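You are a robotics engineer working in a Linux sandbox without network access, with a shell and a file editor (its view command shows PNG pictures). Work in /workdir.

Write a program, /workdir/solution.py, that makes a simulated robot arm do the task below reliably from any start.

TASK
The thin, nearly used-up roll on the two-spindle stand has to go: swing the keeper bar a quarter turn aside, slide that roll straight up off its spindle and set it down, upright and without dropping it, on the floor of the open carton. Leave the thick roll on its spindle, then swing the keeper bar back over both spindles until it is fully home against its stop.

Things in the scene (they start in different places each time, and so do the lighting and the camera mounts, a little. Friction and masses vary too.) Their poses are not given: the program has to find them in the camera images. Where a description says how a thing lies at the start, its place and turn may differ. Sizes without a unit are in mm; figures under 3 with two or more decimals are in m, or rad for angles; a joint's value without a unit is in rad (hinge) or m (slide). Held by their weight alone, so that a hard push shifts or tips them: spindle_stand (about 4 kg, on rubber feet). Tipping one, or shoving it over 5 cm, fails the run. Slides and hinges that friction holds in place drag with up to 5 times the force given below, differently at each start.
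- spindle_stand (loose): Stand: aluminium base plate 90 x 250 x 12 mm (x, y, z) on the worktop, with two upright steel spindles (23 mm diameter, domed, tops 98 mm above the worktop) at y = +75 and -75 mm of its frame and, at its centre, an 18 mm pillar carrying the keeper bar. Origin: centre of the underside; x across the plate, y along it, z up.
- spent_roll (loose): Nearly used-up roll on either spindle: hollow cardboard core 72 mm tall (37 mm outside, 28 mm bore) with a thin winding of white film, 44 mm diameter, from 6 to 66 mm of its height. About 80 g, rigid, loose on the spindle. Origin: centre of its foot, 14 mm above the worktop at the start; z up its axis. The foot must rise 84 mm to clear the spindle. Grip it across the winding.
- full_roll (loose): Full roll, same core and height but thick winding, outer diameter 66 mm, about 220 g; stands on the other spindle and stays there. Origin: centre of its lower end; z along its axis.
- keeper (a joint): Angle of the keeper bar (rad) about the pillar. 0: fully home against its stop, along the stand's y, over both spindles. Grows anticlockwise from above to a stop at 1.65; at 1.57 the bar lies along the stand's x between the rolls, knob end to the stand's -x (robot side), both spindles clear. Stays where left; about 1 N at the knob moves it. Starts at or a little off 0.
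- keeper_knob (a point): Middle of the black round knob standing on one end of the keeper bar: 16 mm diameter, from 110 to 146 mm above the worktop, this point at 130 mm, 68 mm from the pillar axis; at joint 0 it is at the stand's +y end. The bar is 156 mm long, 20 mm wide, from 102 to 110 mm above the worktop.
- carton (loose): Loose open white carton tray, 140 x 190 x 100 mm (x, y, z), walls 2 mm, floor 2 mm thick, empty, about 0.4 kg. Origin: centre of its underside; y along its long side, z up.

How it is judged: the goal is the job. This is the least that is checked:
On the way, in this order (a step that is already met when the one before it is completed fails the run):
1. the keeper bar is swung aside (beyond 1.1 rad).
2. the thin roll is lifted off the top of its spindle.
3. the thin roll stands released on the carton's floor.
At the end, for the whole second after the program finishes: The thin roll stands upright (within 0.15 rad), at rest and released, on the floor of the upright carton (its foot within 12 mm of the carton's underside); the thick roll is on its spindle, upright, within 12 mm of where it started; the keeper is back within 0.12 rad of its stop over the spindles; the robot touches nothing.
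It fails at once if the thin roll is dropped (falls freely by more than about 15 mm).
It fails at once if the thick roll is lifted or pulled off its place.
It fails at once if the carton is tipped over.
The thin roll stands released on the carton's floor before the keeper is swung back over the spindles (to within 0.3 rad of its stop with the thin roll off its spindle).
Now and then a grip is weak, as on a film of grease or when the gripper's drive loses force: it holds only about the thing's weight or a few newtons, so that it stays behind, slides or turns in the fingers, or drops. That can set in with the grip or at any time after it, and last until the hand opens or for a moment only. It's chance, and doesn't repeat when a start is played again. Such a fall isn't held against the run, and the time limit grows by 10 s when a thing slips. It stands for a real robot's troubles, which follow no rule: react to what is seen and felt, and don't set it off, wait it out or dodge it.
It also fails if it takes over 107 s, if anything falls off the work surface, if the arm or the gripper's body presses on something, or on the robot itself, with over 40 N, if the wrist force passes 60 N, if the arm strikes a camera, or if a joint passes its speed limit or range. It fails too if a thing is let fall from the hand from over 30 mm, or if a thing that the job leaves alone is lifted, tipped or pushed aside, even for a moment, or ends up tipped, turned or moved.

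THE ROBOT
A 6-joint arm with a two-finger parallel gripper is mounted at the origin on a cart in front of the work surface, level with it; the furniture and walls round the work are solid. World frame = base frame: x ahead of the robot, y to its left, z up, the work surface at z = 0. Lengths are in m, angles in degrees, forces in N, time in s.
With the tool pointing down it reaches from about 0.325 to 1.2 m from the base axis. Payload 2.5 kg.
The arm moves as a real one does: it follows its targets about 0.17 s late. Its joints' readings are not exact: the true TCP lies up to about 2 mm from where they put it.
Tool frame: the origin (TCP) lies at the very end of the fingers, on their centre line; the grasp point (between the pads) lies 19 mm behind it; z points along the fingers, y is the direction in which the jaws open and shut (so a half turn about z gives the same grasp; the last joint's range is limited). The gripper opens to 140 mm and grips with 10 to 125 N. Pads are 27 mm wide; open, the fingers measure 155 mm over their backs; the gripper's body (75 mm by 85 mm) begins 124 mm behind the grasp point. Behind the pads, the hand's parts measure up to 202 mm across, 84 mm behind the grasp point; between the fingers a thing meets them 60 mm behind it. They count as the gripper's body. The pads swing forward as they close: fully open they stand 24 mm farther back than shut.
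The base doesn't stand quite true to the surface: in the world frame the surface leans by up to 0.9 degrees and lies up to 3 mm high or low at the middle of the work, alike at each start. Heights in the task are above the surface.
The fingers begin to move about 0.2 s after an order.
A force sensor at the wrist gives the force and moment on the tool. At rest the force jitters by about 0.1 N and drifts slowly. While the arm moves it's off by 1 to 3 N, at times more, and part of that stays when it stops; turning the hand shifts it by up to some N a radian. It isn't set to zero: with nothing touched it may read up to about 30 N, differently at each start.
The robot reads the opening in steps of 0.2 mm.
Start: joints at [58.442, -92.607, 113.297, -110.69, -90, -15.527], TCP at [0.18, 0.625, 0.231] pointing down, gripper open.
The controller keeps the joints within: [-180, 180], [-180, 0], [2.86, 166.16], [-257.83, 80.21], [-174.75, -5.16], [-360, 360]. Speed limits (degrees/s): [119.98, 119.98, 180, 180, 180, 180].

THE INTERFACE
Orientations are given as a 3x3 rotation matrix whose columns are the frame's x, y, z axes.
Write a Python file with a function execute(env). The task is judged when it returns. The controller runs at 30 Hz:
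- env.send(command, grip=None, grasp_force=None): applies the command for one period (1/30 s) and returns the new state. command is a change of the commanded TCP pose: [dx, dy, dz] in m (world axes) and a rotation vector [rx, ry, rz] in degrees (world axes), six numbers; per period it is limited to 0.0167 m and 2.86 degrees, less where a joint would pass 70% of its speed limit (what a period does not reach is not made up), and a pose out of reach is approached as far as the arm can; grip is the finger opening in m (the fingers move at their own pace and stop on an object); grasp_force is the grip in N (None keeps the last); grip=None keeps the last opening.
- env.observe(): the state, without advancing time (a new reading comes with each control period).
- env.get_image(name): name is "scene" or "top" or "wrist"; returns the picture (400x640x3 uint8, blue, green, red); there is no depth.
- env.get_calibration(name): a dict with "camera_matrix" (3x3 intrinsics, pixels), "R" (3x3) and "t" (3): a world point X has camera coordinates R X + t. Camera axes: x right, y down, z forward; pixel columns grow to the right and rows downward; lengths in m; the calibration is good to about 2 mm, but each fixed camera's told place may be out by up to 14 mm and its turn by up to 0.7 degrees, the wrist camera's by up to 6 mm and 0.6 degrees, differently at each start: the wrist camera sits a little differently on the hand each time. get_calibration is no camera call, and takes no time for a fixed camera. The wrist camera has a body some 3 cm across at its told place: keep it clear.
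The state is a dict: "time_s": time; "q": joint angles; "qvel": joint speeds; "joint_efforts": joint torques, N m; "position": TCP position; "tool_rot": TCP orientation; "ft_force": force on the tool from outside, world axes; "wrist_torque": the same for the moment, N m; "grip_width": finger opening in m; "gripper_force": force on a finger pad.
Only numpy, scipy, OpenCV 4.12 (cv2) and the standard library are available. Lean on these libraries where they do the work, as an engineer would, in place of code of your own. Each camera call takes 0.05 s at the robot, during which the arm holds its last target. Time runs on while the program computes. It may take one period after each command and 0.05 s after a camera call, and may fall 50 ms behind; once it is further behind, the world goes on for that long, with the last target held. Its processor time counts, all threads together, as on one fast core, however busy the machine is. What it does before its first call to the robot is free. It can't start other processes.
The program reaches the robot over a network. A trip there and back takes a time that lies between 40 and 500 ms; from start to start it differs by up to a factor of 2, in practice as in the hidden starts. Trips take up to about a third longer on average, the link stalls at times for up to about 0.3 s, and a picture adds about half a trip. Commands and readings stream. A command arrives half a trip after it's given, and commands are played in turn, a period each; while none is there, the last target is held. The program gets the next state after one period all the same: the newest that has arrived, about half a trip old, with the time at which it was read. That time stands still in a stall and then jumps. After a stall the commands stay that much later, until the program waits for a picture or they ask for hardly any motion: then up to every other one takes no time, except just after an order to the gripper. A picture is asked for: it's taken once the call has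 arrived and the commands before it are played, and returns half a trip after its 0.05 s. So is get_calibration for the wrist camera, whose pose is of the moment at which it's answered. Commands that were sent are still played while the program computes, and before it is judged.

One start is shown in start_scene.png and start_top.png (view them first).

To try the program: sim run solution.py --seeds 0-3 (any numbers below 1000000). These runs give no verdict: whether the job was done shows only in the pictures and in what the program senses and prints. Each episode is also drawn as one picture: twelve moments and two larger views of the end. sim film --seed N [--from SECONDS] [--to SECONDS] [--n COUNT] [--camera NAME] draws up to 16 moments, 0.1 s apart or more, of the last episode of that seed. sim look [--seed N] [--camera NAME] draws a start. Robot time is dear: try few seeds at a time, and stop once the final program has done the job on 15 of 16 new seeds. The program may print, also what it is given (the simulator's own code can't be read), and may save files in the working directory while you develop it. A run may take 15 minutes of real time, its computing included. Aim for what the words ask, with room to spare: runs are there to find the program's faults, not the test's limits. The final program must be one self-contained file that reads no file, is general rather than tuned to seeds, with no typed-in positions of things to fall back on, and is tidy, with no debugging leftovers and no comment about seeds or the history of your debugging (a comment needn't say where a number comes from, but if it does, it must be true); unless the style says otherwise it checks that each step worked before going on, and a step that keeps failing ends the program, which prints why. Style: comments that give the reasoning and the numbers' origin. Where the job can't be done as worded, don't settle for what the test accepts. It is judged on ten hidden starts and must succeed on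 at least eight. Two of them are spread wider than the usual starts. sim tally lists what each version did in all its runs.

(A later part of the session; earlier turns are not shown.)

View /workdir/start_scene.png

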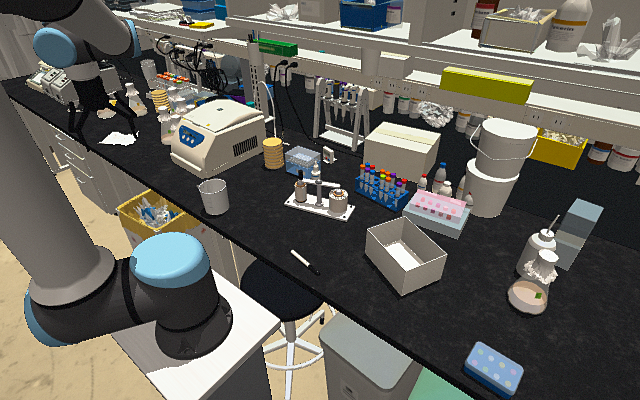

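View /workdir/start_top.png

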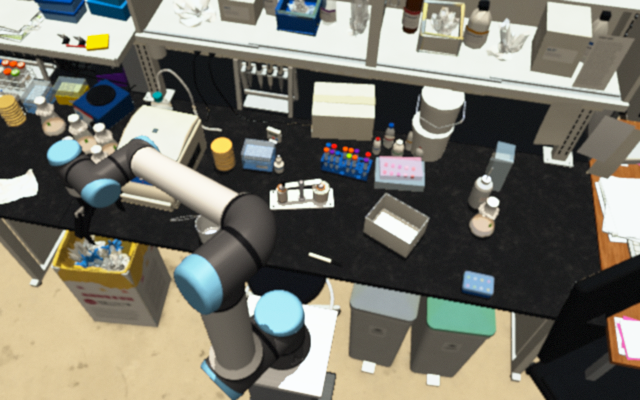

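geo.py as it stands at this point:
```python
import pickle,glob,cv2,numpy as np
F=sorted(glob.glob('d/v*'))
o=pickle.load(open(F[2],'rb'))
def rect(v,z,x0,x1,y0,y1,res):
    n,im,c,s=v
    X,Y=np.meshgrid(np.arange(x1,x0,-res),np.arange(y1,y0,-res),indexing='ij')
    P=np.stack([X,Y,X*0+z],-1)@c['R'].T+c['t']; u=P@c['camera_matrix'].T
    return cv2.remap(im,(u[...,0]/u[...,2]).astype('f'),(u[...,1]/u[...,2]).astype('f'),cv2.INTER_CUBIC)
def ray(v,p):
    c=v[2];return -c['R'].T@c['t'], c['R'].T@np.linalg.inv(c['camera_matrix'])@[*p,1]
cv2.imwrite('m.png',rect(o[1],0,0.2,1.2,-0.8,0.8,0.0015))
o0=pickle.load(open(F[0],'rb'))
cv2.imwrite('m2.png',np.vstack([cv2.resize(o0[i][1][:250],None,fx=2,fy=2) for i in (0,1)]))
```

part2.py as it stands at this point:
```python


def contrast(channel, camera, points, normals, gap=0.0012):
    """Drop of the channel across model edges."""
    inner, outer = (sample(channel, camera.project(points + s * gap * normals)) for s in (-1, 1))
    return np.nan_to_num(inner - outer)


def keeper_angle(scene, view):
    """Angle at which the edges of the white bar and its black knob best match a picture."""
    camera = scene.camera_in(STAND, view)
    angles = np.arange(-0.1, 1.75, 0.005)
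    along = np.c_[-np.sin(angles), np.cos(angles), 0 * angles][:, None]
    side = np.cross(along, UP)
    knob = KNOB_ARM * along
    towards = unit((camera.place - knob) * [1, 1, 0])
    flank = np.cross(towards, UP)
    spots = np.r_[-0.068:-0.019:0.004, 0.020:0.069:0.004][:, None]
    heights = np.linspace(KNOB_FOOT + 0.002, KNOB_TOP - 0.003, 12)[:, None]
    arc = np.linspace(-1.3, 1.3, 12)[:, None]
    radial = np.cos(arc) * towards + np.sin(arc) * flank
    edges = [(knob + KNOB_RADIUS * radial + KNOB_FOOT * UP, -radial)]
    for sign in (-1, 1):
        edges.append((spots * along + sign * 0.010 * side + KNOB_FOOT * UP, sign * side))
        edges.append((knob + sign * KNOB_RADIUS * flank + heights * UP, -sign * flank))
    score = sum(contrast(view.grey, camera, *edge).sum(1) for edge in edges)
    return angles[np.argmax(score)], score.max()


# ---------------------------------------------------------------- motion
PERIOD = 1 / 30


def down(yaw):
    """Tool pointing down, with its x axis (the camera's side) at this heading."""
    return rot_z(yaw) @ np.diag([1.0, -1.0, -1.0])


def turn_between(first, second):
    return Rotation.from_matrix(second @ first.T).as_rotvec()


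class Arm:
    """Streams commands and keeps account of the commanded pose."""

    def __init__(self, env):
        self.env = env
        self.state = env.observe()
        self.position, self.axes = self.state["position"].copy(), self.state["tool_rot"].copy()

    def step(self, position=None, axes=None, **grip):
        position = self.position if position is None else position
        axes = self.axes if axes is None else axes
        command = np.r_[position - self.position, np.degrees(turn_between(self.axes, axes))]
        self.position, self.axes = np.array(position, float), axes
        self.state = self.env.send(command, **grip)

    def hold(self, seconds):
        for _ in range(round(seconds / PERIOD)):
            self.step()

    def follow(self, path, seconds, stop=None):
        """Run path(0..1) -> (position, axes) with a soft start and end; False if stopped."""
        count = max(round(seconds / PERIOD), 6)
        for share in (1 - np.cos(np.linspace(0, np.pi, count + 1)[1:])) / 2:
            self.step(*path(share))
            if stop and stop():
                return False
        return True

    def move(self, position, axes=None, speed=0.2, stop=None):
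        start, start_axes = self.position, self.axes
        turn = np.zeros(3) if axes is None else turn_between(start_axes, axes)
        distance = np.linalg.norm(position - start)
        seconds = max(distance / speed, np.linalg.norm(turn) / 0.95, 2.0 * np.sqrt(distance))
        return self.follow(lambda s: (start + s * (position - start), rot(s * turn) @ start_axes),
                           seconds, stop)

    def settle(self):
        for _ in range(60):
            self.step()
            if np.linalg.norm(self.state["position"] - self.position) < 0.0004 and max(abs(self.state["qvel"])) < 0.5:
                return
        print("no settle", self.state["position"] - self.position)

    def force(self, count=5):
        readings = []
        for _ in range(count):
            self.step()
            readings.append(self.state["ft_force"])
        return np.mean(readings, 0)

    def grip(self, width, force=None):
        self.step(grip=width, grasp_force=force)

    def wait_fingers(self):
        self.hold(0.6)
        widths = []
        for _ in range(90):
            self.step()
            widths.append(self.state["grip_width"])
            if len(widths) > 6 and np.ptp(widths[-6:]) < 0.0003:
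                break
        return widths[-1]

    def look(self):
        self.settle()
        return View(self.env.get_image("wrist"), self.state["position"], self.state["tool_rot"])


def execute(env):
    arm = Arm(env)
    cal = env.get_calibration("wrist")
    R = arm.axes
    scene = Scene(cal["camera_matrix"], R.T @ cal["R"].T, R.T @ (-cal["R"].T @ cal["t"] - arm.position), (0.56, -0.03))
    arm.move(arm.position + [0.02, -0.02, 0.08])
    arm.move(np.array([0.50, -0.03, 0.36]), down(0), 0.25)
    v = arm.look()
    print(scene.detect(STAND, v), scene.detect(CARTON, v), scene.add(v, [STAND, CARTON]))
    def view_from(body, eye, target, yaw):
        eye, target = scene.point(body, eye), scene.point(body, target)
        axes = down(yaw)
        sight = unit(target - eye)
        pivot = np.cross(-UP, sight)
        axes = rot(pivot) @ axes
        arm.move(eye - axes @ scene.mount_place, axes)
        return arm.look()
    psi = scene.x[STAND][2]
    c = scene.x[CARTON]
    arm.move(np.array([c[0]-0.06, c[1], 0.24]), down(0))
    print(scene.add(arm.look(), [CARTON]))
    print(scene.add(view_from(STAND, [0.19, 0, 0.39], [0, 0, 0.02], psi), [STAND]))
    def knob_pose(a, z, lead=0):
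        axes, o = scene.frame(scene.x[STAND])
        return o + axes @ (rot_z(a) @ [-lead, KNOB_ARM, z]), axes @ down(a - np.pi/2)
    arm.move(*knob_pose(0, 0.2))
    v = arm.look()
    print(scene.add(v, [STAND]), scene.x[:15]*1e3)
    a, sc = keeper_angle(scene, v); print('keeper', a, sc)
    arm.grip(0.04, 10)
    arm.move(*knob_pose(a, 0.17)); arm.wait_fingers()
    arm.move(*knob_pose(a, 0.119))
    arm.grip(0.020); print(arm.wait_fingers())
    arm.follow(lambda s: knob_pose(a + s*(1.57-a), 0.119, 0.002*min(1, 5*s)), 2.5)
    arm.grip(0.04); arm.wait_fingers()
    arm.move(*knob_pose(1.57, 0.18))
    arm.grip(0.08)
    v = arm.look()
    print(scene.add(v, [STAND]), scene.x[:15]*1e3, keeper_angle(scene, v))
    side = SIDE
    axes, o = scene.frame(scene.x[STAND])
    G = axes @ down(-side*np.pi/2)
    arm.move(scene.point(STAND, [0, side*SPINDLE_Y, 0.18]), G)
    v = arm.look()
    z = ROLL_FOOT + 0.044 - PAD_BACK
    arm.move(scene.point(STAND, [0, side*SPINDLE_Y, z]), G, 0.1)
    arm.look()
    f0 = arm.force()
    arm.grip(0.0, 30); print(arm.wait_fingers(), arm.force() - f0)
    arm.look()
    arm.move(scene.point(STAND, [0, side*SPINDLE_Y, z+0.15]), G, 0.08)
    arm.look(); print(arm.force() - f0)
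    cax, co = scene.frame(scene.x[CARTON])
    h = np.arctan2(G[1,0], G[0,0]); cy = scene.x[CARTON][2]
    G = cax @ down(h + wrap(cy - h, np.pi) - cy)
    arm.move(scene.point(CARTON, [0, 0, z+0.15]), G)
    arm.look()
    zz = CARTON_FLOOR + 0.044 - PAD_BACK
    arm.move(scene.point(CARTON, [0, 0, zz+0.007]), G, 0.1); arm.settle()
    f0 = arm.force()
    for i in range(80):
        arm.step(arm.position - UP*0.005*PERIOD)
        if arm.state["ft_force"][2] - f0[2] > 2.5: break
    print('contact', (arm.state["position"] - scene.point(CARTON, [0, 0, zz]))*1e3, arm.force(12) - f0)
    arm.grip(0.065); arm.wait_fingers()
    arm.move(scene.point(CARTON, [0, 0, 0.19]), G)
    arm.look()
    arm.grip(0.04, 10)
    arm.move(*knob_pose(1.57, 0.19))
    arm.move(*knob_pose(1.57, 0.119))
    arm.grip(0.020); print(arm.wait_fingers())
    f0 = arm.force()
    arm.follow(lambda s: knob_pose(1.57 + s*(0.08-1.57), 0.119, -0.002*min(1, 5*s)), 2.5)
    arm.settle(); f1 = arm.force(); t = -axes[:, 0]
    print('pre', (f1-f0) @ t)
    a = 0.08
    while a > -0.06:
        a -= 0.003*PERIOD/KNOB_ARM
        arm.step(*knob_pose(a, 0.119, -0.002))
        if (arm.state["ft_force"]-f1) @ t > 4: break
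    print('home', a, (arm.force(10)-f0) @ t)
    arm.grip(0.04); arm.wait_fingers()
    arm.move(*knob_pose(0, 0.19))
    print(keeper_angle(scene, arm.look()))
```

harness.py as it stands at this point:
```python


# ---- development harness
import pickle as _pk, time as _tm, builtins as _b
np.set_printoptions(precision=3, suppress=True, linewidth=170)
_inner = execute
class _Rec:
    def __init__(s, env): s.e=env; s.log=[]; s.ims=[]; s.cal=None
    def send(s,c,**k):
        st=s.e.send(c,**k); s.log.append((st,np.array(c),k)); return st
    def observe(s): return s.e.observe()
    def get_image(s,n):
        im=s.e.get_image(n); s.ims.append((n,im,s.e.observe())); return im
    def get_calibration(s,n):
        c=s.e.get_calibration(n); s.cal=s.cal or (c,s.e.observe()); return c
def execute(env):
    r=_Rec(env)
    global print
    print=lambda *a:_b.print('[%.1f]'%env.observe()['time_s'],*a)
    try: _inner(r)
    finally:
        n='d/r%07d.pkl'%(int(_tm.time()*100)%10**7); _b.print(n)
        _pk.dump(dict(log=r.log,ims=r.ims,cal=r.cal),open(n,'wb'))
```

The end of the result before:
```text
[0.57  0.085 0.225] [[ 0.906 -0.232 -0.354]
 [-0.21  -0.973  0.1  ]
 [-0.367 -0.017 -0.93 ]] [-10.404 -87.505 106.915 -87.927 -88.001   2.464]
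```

```bash
cd /workdir; cat >> geo.py <<'E'
np.set_printoptions(precision=3,suppress=True)
def tri(a,b):
    (p,d),(q,e)=ray(o0[0],a),ray(o0[1],b)
    t=np.linalg.lstsq(np.c_[d,-e],q-p,rcond=None)[0];return p+t[0]*d,q+t[1]*e
print('divider foot',tri((833/2,62/2),(762/2,(628-500)/2)))
print('yellow tray',tri((1060/2,85/2),(940/2,(608-500)/2)))
for z in (0.4,0.5,0.55,0.6,0.65,0.7):
  for px in [(375,72),(150,42),(600,100)]:
    p,d=ray(o0[1],px);print(p+d*(z-p[2])/d[2],end=' ')
  print()
E
python3 geo.py; sim look --seed 0 --camera top
```

```text
divider foot (array([ 0.782, -0.164,  0.574]), array([ 0.777, -0.156,  0.568]))
yellow tray (array([ 0.902, -0.436,  0.549]), array([ 0.903, -0.441,  0.551]))
[ 0.931 -0.13   0.4  ] [0.939 0.743 0.4  ] [ 0.934 -0.921  0.4  ] 
[ 0.815 -0.137  0.5  ] [0.822 0.671 0.5  ] [ 0.818 -0.87   0.5  ] 
[ 0.757 -0.141  0.55 ] [0.764 0.635 0.55 ] [ 0.76  -0.845  0.55 ] 
[ 0.699 -0.145  0.6  ] [0.705 0.599 0.6  ] [ 0.701 -0.819  0.6  ] 
[ 0.641 -0.148  0.65 ] [0.647 0.563 0.65 ] [ 0.643 -0.794  0.65 ] 
[ 0.583 -0.152  0.7  ] [0.589 0.527 0.7  ] [ 0.585 -0.768  0.7  ] 
picture: /workdir/pics/look_7.png
```

```bash
cd /workdir; python3 - <<'E'
s=open('part2.py').read()
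a=s.index("    def view_from");b=s.index("    def knob_pose")
s=s[:a]+'''    psi = scene.x[STAND][2]
    c = scene.x[CARTON]
    axes = rot([0.38, 0, 0]) @ down(0)
    arm.move(np.array([c[0]+0.01, c[1], 0.46]) - axes @ scene.mount_place, axes)
    print(scene.add(arm.look(), [CARTON, STAND]))
    arm.move(scene.point(STAND, [-0.12, 0.10, 0.2]), down(psi - np.pi/2))
    print(scene.add(arm.look(), [STAND]))
'''+s[b:]
open('part2.py','w').write(s)
E
rm d/r*; sed -i "s/int(_tm.time()\*100)%10\*\*7/int(abs(r.cal[1]['ft_force'][0])*1e5+_tm.time())%10**7/" harness.py
(cat part1.py; echo "SIDE=-1"; cat part2.py harness.py) > dev.py; sim run dev.py --seeds 0
```

```text
seed 0: ran (53.57 s, 0.78 s of it while the program computed)
  peaks (forces smoothed over 0.04 s; joint_speed as a share of its limit): {'wrist_N': 32.9, 'joint_speed': 0.64}
  printed:
    [4.5] 0.9663865546218487 1.0 1.0
    [6.5] 1.0
    [10.4] 0.43157894736842106
    [12.1] 0.9494949494949495 [    5.375    -2.038     1.255    -8.569    -0.358    -3.386    -2.341     7.639     8.964   571.231   170.114  -279.878   511.005  -345.138 -1083.923]
    [12.1] keeper -0.009999999999999926 4487.917
    [14.6] 0.019923
    [19.6] 0.8598130841121495 [    2.745    -3.769     1.292   -10.867     3.637     1.621    -2.64      4.788     7.909   572.129   170.339  -284.789   508.972  -344.395 -1090.104] (np.float64(1.5700000000000014), np.float32(7373.703))
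    [25.8] 0.042365 [-1.257  0.199  4.221]
    [29.2] [ 0.03   0.169 -1.001]
    [36.6] contact [-0.088  0.046  0.674] [-7.169  6.59  23.388]
    [43.4] 0.019923
    [46.8] pre 3.1361625835161027
    [49.9] home -0.03911764705882355 10.627759618609527
    [52.2] (np.float64(-0.01499999999999993), np.float32(4609.593))
    d/r9605465.pkl
seed 0 drawn, picture: /workdir/pics/film_7_0.png
1 run
```

```bash
cd /workdir; cat > show.py <<'E'
import sys,pickle,cv2,numpy as np
r=pickle.load(open(sys.argv[1],'rb'))
idx=[int(a) for a in sys.argv[2:]] or range(len(r['ims']))
ims=[]
for i in idx:
    im=r['ims'][i][1].copy();cv2.putText(im,'%d t=%.1f'%(i,r['ims'][i][2]['time_s']),(5,390),0,0.6,(0,255,255),2);ims.append(im)
w=3 if len(ims)>4 else 2
while len(ims)%w: ims.append(ims[0]*0)
cv2.imwrite('m.png',np.vstack([np.hstack(ims[i:i+w]) for i in range(0,len(ims),w)]))
E
cat > trace.py <<'E'
import sys,pickle,numpy as np
np.set_printoptions(precision=2,suppress=True,linewidth=170)
r=pickle.load(open(sys.argv[1],'rb'));a,b=float(sys.argv[2]),float(sys.argv[3]);k=int(sys.argv[4])
L=[l for l in r['log'] if a<=l[0]['time_s']<=b];f0=L[0][0]['ft_force']
for s,c,g in L[::k]: print('%.2f'%s['time_s'],s['position']*1e3,s['ft_force']-f0,'%.1f %.1f'%(s['grip_width']*1e3,s['gripper_force']),c[:3]*1e3,g or '')
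E
python3 show.py d/r9605465.pkl; python3 trace.py d/r9605465.pkl 35.8 38 2;echo; python3 trace.py d/r9605465.pkl 43.4 50.8 4; echo;python3 trace.py d/r9605465.pkl 24.5 29.2 4
```

View /workdir/m.png

```text
35.83 [ 508.75 -344.54   24.12] [0. 0. 0.] 42.4 29.6 [ 0.    0.   -0.17] 
35.87 [ 508.78 -344.58   23.95] [-0.03 -0.03  0.13] 42.4 29.6 [ 0.    0.   -0.17] 
35.96 [ 508.75 -344.54   23.46] [ 0.01 -0.13  0.21] 42.4 29.6 [ 0.    0.   -0.17] 
36.03 [ 508.73 -344.58   23.09] [-0.03 -0.06  0.41] 42.4 29.6 [ 0.    0.   -0.17] 
36.08 [ 508.77 -344.58   22.89] [ 0.09 -0.08  0.28] 42.4 29.6 [ 0.    0.   -0.17] 
36.16 [ 508.77 -344.57   22.48] [-0.11 -0.04  0.14] 42.4 29.6 [ 0.    0.   -0.17] 
36.23 [ 508.82 -344.63   22.25] [-2.31  1.84  8.13] 42.4 30.2 [0. 0. 0.] 
36.30 [ 508.92 -344.84   22.16] [-4.97  4.28 15.94] 42.4 30.8 [0. 0. 0.] 
36.33 [ 508.95 -344.89   22.11] [-6.2   5.33 19.51] 42.4 31.1 [0. 0. 0.] 
36.43 [ 509.06 -345.06   21.93] [-9.58  8.39 29.35] 42.4 31.8 [0. 0. 0.] 
36.49 [ 509.1  -345.15   21.88] [-9.52  8.48 30.92] 42.4 32.0 [0. 0. 0.] 
36.55 [ 509.29 -345.28   21.89] [-8.4   7.86 30.34] 42.4 31.9 [0. 0. 0.] 
36.62 [ 509.33 -345.31   21.84] [-8.88  8.14 31.19] 42.4 31.9 [0. 0. 0.] {'grip': 0.065, 'grasp_force': None}
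36.70 [ 509.33 -345.34   21.83] [-8.9   8.22 31.57] 42.4 32.0 [0. 0. 0.] 
36.75 [ 509.36 -345.37   21.88] [-8.98  8.19 31.6 ] 42.4 32.0 [0. 0. 0.] 
36.83 [ 509.35 -345.37   21.86] [-8.97  8.3  31.64] 42.4 32.0 [0. 0. 0.] 
36.88 [ 509.37 -345.39   21.89] [-8.92  8.35 31.64] 42.4 32.0 [0. 0. 0.] 
36.92 [ 509.37 -345.36   21.86] [-8.9   8.31 31.7 ] 42.4 32.0 [0. 0. 0.] 
37.02 [ 509.08 -344.96   21.21] [ 0.45 -0.06  0.88] 54.3 0.0 [0. 0. 0.] 
37.08 [ 508.88 -344.74   20.83] [-0.02 -0.23  1.01] 64.6 0.0 [0. 0. 0.] 
37.14 [ 508.82 -344.64   20.67] [ 0.02 -0.15  1.1 ] 65.0 0.0 [0. 0. 0.] 
37.23 [ 508.83 -344.61   20.67] [ 0.05 -0.08  1.1 ] 65.0 0.0 [0. 0. 0.] 
37.28 [ 508.8  -344.62   20.65] [ 0.07 -0.08  1.02] 65.0 0.0 [0. 0. 0.] 
37.36 [ 508.81 -344.65   20.66] [ 0.13 -0.14  1.02] 65.0 0.0 [0. 0. 0.] 
37.43 [ 508.81 -344.65   20.65] [ 0.1  -0.16  1.15] 65.0 0.0 [0. 0. 0.] 
37.49 [ 508.82 -344.65   20.65] [ 0.03 -0.26  1.04] 65.0 0.0 [-0.   -0.    0.65] 
37.53 [ 508.84 -344.61   20.65] [ 0.09 -0.18  1.09] 65.0 0.0 [-0.01 -0.02  3.18] 
37.59 [ 508.84 -344.66   20.69] [ 0.13 -0.23  1.09] 65.0 0.0 [-0.03 -0.04  5.52] 
37.67 [ 508.83 -344.66   20.7 ] [ 0.15 -0.24  1.  ] 65.0 0.0 [-0.03 -0.06  7.51] 
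37.76 [ 508.69 -344.56   21.49] [ 0.03 -0.33  0.18] 65.0 0.0 [-0.04 -0.07  9.02] 
37.80 [ 508.59 -344.47   23.08] [-0.17 -0.   -0.16] 65.0 0.0 [-0.05 -0.08  9.97] 
37.90 [ 508.47 -344.48   32.53] [-0.53 -0.77  1.03] 65.0 0.0 [-0.05 -0.08 10.3 ] 
37.92 [ 508.48 -344.51   34.98] [-0.07 -0.69  0.25] 65.0 0.0 [-0.05 -0.08  9.97] 
37.98 [ 508.52 -344.69   47.01] [ 0.75 -0.11 -0.12] 65.0 0.0 [-0.04 -0.07  9.02] 

43.41 [506.29 188.58 117.83] [0. 0. 0.] 19.9 0.0 [0. 0. 0.] 
43.53 [506.31 188.58 117.86] [ 0.12 -0.13  0.1 ] 19.9 0.0 [0. 0. 0.] 
43.67 [506.31 188.59 117.85] [ 0.11 -0.08  0.14] 19.9 0.0 [0.1  0.33 0.  ] 
43.81 [506.3  188.6  117.84] [ 0.04 -0.24  0.18] 19.9 0.0 [0.23 0.68 0.01] 
43.88 [506.32 188.7  117.84] [ 0.25 -0.39  0.16] 19.9 0.0 [0.4  1.   0.01] 
44.08 [506.85 190.2  117.89] [-0.33 -1.84  0.43] 19.9 0.8 [0.61 1.27 0.01] 
44.21 [507.3  191.57 117.89] [ 0.05 -2.23  0.47] 19.9 0.9 [0.88 1.46 0.02] 
44.35 [508.51 194.72 117.91] [-1.53 -2.12 -0.29] 19.9 0.9 [1.07 1.41 0.02] 
44.46 [510.03 198.21 117.91] [-1.36 -0.94 -0.19] 19.9 0.9 [1.33 1.41 0.02] 
44.60 [512.96 203.75 117.95] [-0.61 -2.79  1.17] 19.9 1.0 [1.58 1.32 0.02] 
44.74 [516.99 209.78 118.01] [-1.48 -2.71 -0.35] 19.9 0.9 [1.78 1.15 0.02] 
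44.88 [521.76 215.42 118.05] [-1.18 -2.71 -0.46] 19.9 0.9 [1.91 0.92 0.02] 
44.97 [525.58 219.18 118.11] [-0.52 -3.17 -1.29] 19.9 0.9 [1.95 0.66 0.01] 
45.13 [533.61 225.49 118.2 ] [-2.36 -4.2   0.49] 19.9 0.9 [1.9  0.4  0.01] 
45.25 [539.94 229.23 118.26] [-1.78 -3.24 -0.1 ] 19.9 0.9 [1.76 0.17 0.01] 
45.41 [548.94 233.19 118.35] [-1.78 -3.18 -0.79] 19.9 0.9 [1.55 0.   0.01] 
45.55 [557.07 235.53 118.44] [-3.35 -4.65  0.07] 19.9 0.8 [ 1.28 -0.11  0.01] 
45.67 [563.9  236.67 118.42] [-2.87 -3.65  0.01] 19.9 0.8 [ 0.97 -0.15  0.  ] 
45.81 [570.53 237.13 118.45] [-3.35 -3.74  0.64] 19.9 0.8 [ 0.64 -0.13  0.  ] 
45.95 [576.53 237.02 118.45] [-3.34 -3.69 -0.19] 19.9 0.8 [ 0.3  -0.07  0.  ] 
46.06 [580.28 236.67 118.46] [-3.52 -3.55  0.24] 19.9 0.8 [0. 0. 0.] 
46.22 [584.31 236.08 118.46] [-3.44 -3.44  0.53] 19.9 0.8 [0. 0. 0.] 
46.33 [586.07 235.74 118.47] [-3.91 -3.06 -0.42] 19.9 0.7 [0. 0. 0.] 
46.46 [586.88 235.58 118.46] [-3.72 -2.59 -0.11] 19.9 0.7 [0. 0. 0.] 
46.58 [587.07 235.49 118.46] [-3.82 -3.11  0.29] 19.9 0.7 [0. 0. 0.] 
46.73 [587.12 235.53 118.47] [-3.99 -2.79  0.11] 19.9 0.7 [0. 0. 0.] 
46.88 [587.16 235.49 118.49] [-4.   -2.9   0.25] 19.9 0.7 [ 0.1  -0.02  0.  ] 
46.99 [587.16 235.49 118.51] [-3.98 -2.87  0.14] 19.9 0.7 [ 0.1  -0.02  0.  ] 
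47.10 [587.18 235.5  118.47] [-4.02 -2.8   0.41] 19.9 0.7 [ 0.1  -0.02  0.  ] 
47.26 [587.53 235.45 118.48] [-3.93 -2.74  0.16] 19.9 0.7 [ 0.1  -0.03  0.  ] 
47.42 [587.88 235.34 118.48] [-3.84 -2.66  0.41] 19.9 0.7 [ 0.1  -0.03  0.  ] 
47.54 [588.21 235.26 118.48] [-3.97 -2.81  0.01] 19.9 0.7 [ 0.1  -0.03  0.  ] 
47.64 [588.48 235.18 118.48] [-3.94 -2.85  0.1 ] 19.9 0.7 [ 0.1  -0.03  0.  ] 
47.79 [588.91 235.09 118.49] [-3.98 -2.73  0.15] 19.9 0.7 [ 0.1  -0.03  0.  ] 
47.93 [589.31 234.96 118.47] [-3.7  -2.54  0.39] 19.9 0.7 [ 0.1  -0.03  0.  ] 
48.08 [589.74 234.85 118.47] [-4.07 -2.61  0.16] 19.9 0.7 [ 0.1  -0.03  0.  ] 
48.21 [590.14 234.73 118.49] [-3.93 -2.84  0.26] 19.9 0.7 [ 0.1  -0.03  0.  ] 
48.35 [590.54 234.65 118.48] [-4.04 -2.61  0.3 ] 19.9 0.7 [ 0.1  -0.03  0.  ] 
48.48 [590.93 234.52 118.48] [-3.97 -2.55  0.35] 19.9 0.7 [ 0.1  -0.03  0.  ] 
48.61 [591.27 234.4  118.48] [-4.09 -3.01  0.41] 19.9 0.7 [ 0.1  -0.03  0.  ] 
48.75 [591.68 234.29 118.5 ] [-4.02 -2.59  0.23] 19.9 0.7 [ 0.1  -0.03  0.  ] 
48.88 [592.03 234.17 118.49] [-4.18 -2.52  0.18] 19.9 0.7 [ 0.09 -0.03  0.  ] 
49.00 [592.4  234.07 118.48] [-3.88 -2.88  0.39] 19.9 0.7 [ 0.09 -0.03  0.  ] 
49.14 [592.81 233.93 118.5 ] [-4.5  -2.21  0.4 ] 19.9 0.7 [ 0.09 -0.03  0.  ] 
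49.25 [593.1  233.81 118.48] [-4.35 -2.42  0.28] 19.9 0.7 [ 0.09 -0.03  0.  ] 
49.42 [593.49 233.69 118.44] [-6.25 -2.37  1.84] 19.9 1.8 [ 0.09 -0.03  0.  ] 
49.54 [593.65 233.6  118.4 ] [-8.77 -2.27  3.62] 19.9 2.9 [0. 0. 0.] 
49.67 [593.86 233.51 118.36] [-11.3   -2.18   5.59] 20.2 4.2 [0. 0. 0.] 
49.77 [594.04 233.42 118.34] [-13.41  -1.9    7.  ] 20.2 5.2 [0. 0. 0.] 
49.92 [594.15 233.36 118.29] [-14.8   -1.76   8.37] 20.2 5.9 [0. 0. 0.] 
50.04 [594.15 233.34 118.29] [-15.09  -1.95   8.5 ] 20.2 6.0 [0. 0. 0.] 
50.19 [594.15 233.36 118.3 ] [-15.2   -1.97   8.56] 20.2 6.0 [0. 0. 0.] 
50.34 [595.05 233.29 118.63] [-2.35 -1.71  0.12] 39.8 0.0 [0. 0. 0.] 
50.48 [595.12 233.25 118.66] [-2.36 -1.71  0.03] 40.1 0.0 [0. 0. 0.] 
50.60 [595.11 233.26 118.64] [-2.35 -1.75  0.09] 40.1 0.0 [0. 0. 0.] 
50.73 [595.08 233.26 118.6 ] [-2.5  -1.73  0.07] 40.1 0.0 [-0.05  0.01  0.68] 

24.73 [550.88  98.08  37.36] [0. 0. 0.] 79.9 0.0 [0. 0. 0.] 
24.88 [550.89  98.07  37.38] [ 0.04  0.04 -0.02] 79.9 0.0 [0. 0. 0.] 
25.02 [550.87  98.08  37.35] [0.03 0.16 0.06] 79.9 0.0 [0. 0. 0.] 
25.13 [550.85  98.09  37.34] [ 0.07  0.08 -0.03] 79.9 0.0 [0. 0. 0.] 
25.27 [550.89  98.09  37.35] [ 0.07  0.05 -0.14] 72.1 0.0 [0. 0. 0.] 
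25.41 [550.95  98.07  37.41] [-0.34  0.43  6.19] 42.4 29.2 [0. 0. 0.] 
25.54 [551.05  98.06  37.54] [-1.32  0.13  4.23] 42.4 29.2 [0. 0. 0.] 
25.67 [551.03  98.07  37.52] [-1.24  0.09  4.19] 42.4 29.2 [0. 0. 0.] 
25.78 [551.05  98.05  37.54] [-1.21  0.24  4.22] 42.4 29.2 [0. 0. 0.] 
25.78 [551.05  98.05  37.54] [-1.21  0.24  4.22] 42.4 29.2 [0. 0. 0.] 
26.40 [551.02  98.09  37.52] [-1.31  0.22  4.26] 42.4 29.2 [-0.   -0.01  0.82] 
26.52 [551.03  98.08  37.54] [-0.96  0.29  3.34] 42.4 29.3 [-0.01 -0.01  1.72] 
26.67 [550.74  98.06  38.44] [ 0.06  0.38 -1.13] 42.4 29.6 [-0.01 -0.02  2.53] 
26.77 [550.65  98.04  41.39] [-0.41 -0.19 -1.55] 42.4 29.6 [-0.02 -0.03  3.21] 
26.92 [550.68  97.99  48.34] [-0.06  0.53 -1.6 ] 42.4 29.6 [-0.02 -0.03  3.74] 
26.92 [550.68  97.99  48.34] [-0.06  0.53 -1.6 ] 42.4 29.6 [-0.02 -0.03  4.07] 
27.16 [550.88  97.84  66.9 ] [-0.21 -0.58  0.04] 42.4 29.6 [-0.02 -0.03  4.21] 
27.32 [550.59  97.8   72.89] [ 0.25  0.6  -2.24] 42.4 29.6 [-0.02 -0.03  4.13] 
27.44 [550.42  97.75  81.7 ] [-0.08 -0.13 -1.46] 42.4 29.6 [-0.02 -0.03  3.84] 
27.56 [550.54  97.62  94.48] [ 0.01  0.2  -1.57] 42.4 29.6 [-0.02 -0.03  3.36] 
27.73 [550.56  97.48 114.85] [-0.48  0.38 -1.39] 42.4 29.6 [-0.01 -0.02  2.71] 
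27.84 [550.54  97.33 129.24] [-0.6   0.04 -0.45] 42.4 29.6 [-0.01 -0.02  1.93] 
27.99 [550.45  97.21 146.72] [ 0.11  0.2  -0.83] 42.4 29.6 [-0.01 -0.01  1.05] 
28.14 [550.39  97.07 162.02] [ 0.69  0.61 -1.56] 42.4 29.6 [-0.   -0.    0.12] 
28.27 [550.28  97.02 173.01] [-0.76  0.11 -1.  ] 42.4 29.6 [0. 0. 0.] 
28.39 [550.25  96.94 180.14] [ 0.11  0.02 -0.56] 42.4 29.6 [0. 0. 0.] 
28.42 [550.27  96.93 181.36] [-0.72 -0.07 -0.17] 42.4 29.6 [0. 0. 0.] 
28.42 [550.27  96.93 181.36] [-0.72 -0.07 -0.17] 42.4 29.6 [0. 0. 0.] 
29.12 [550.06  96.92 187.23] [ 0.08  0.22 -1.02] 42.4 29.6 [0. 0. 0.]
```

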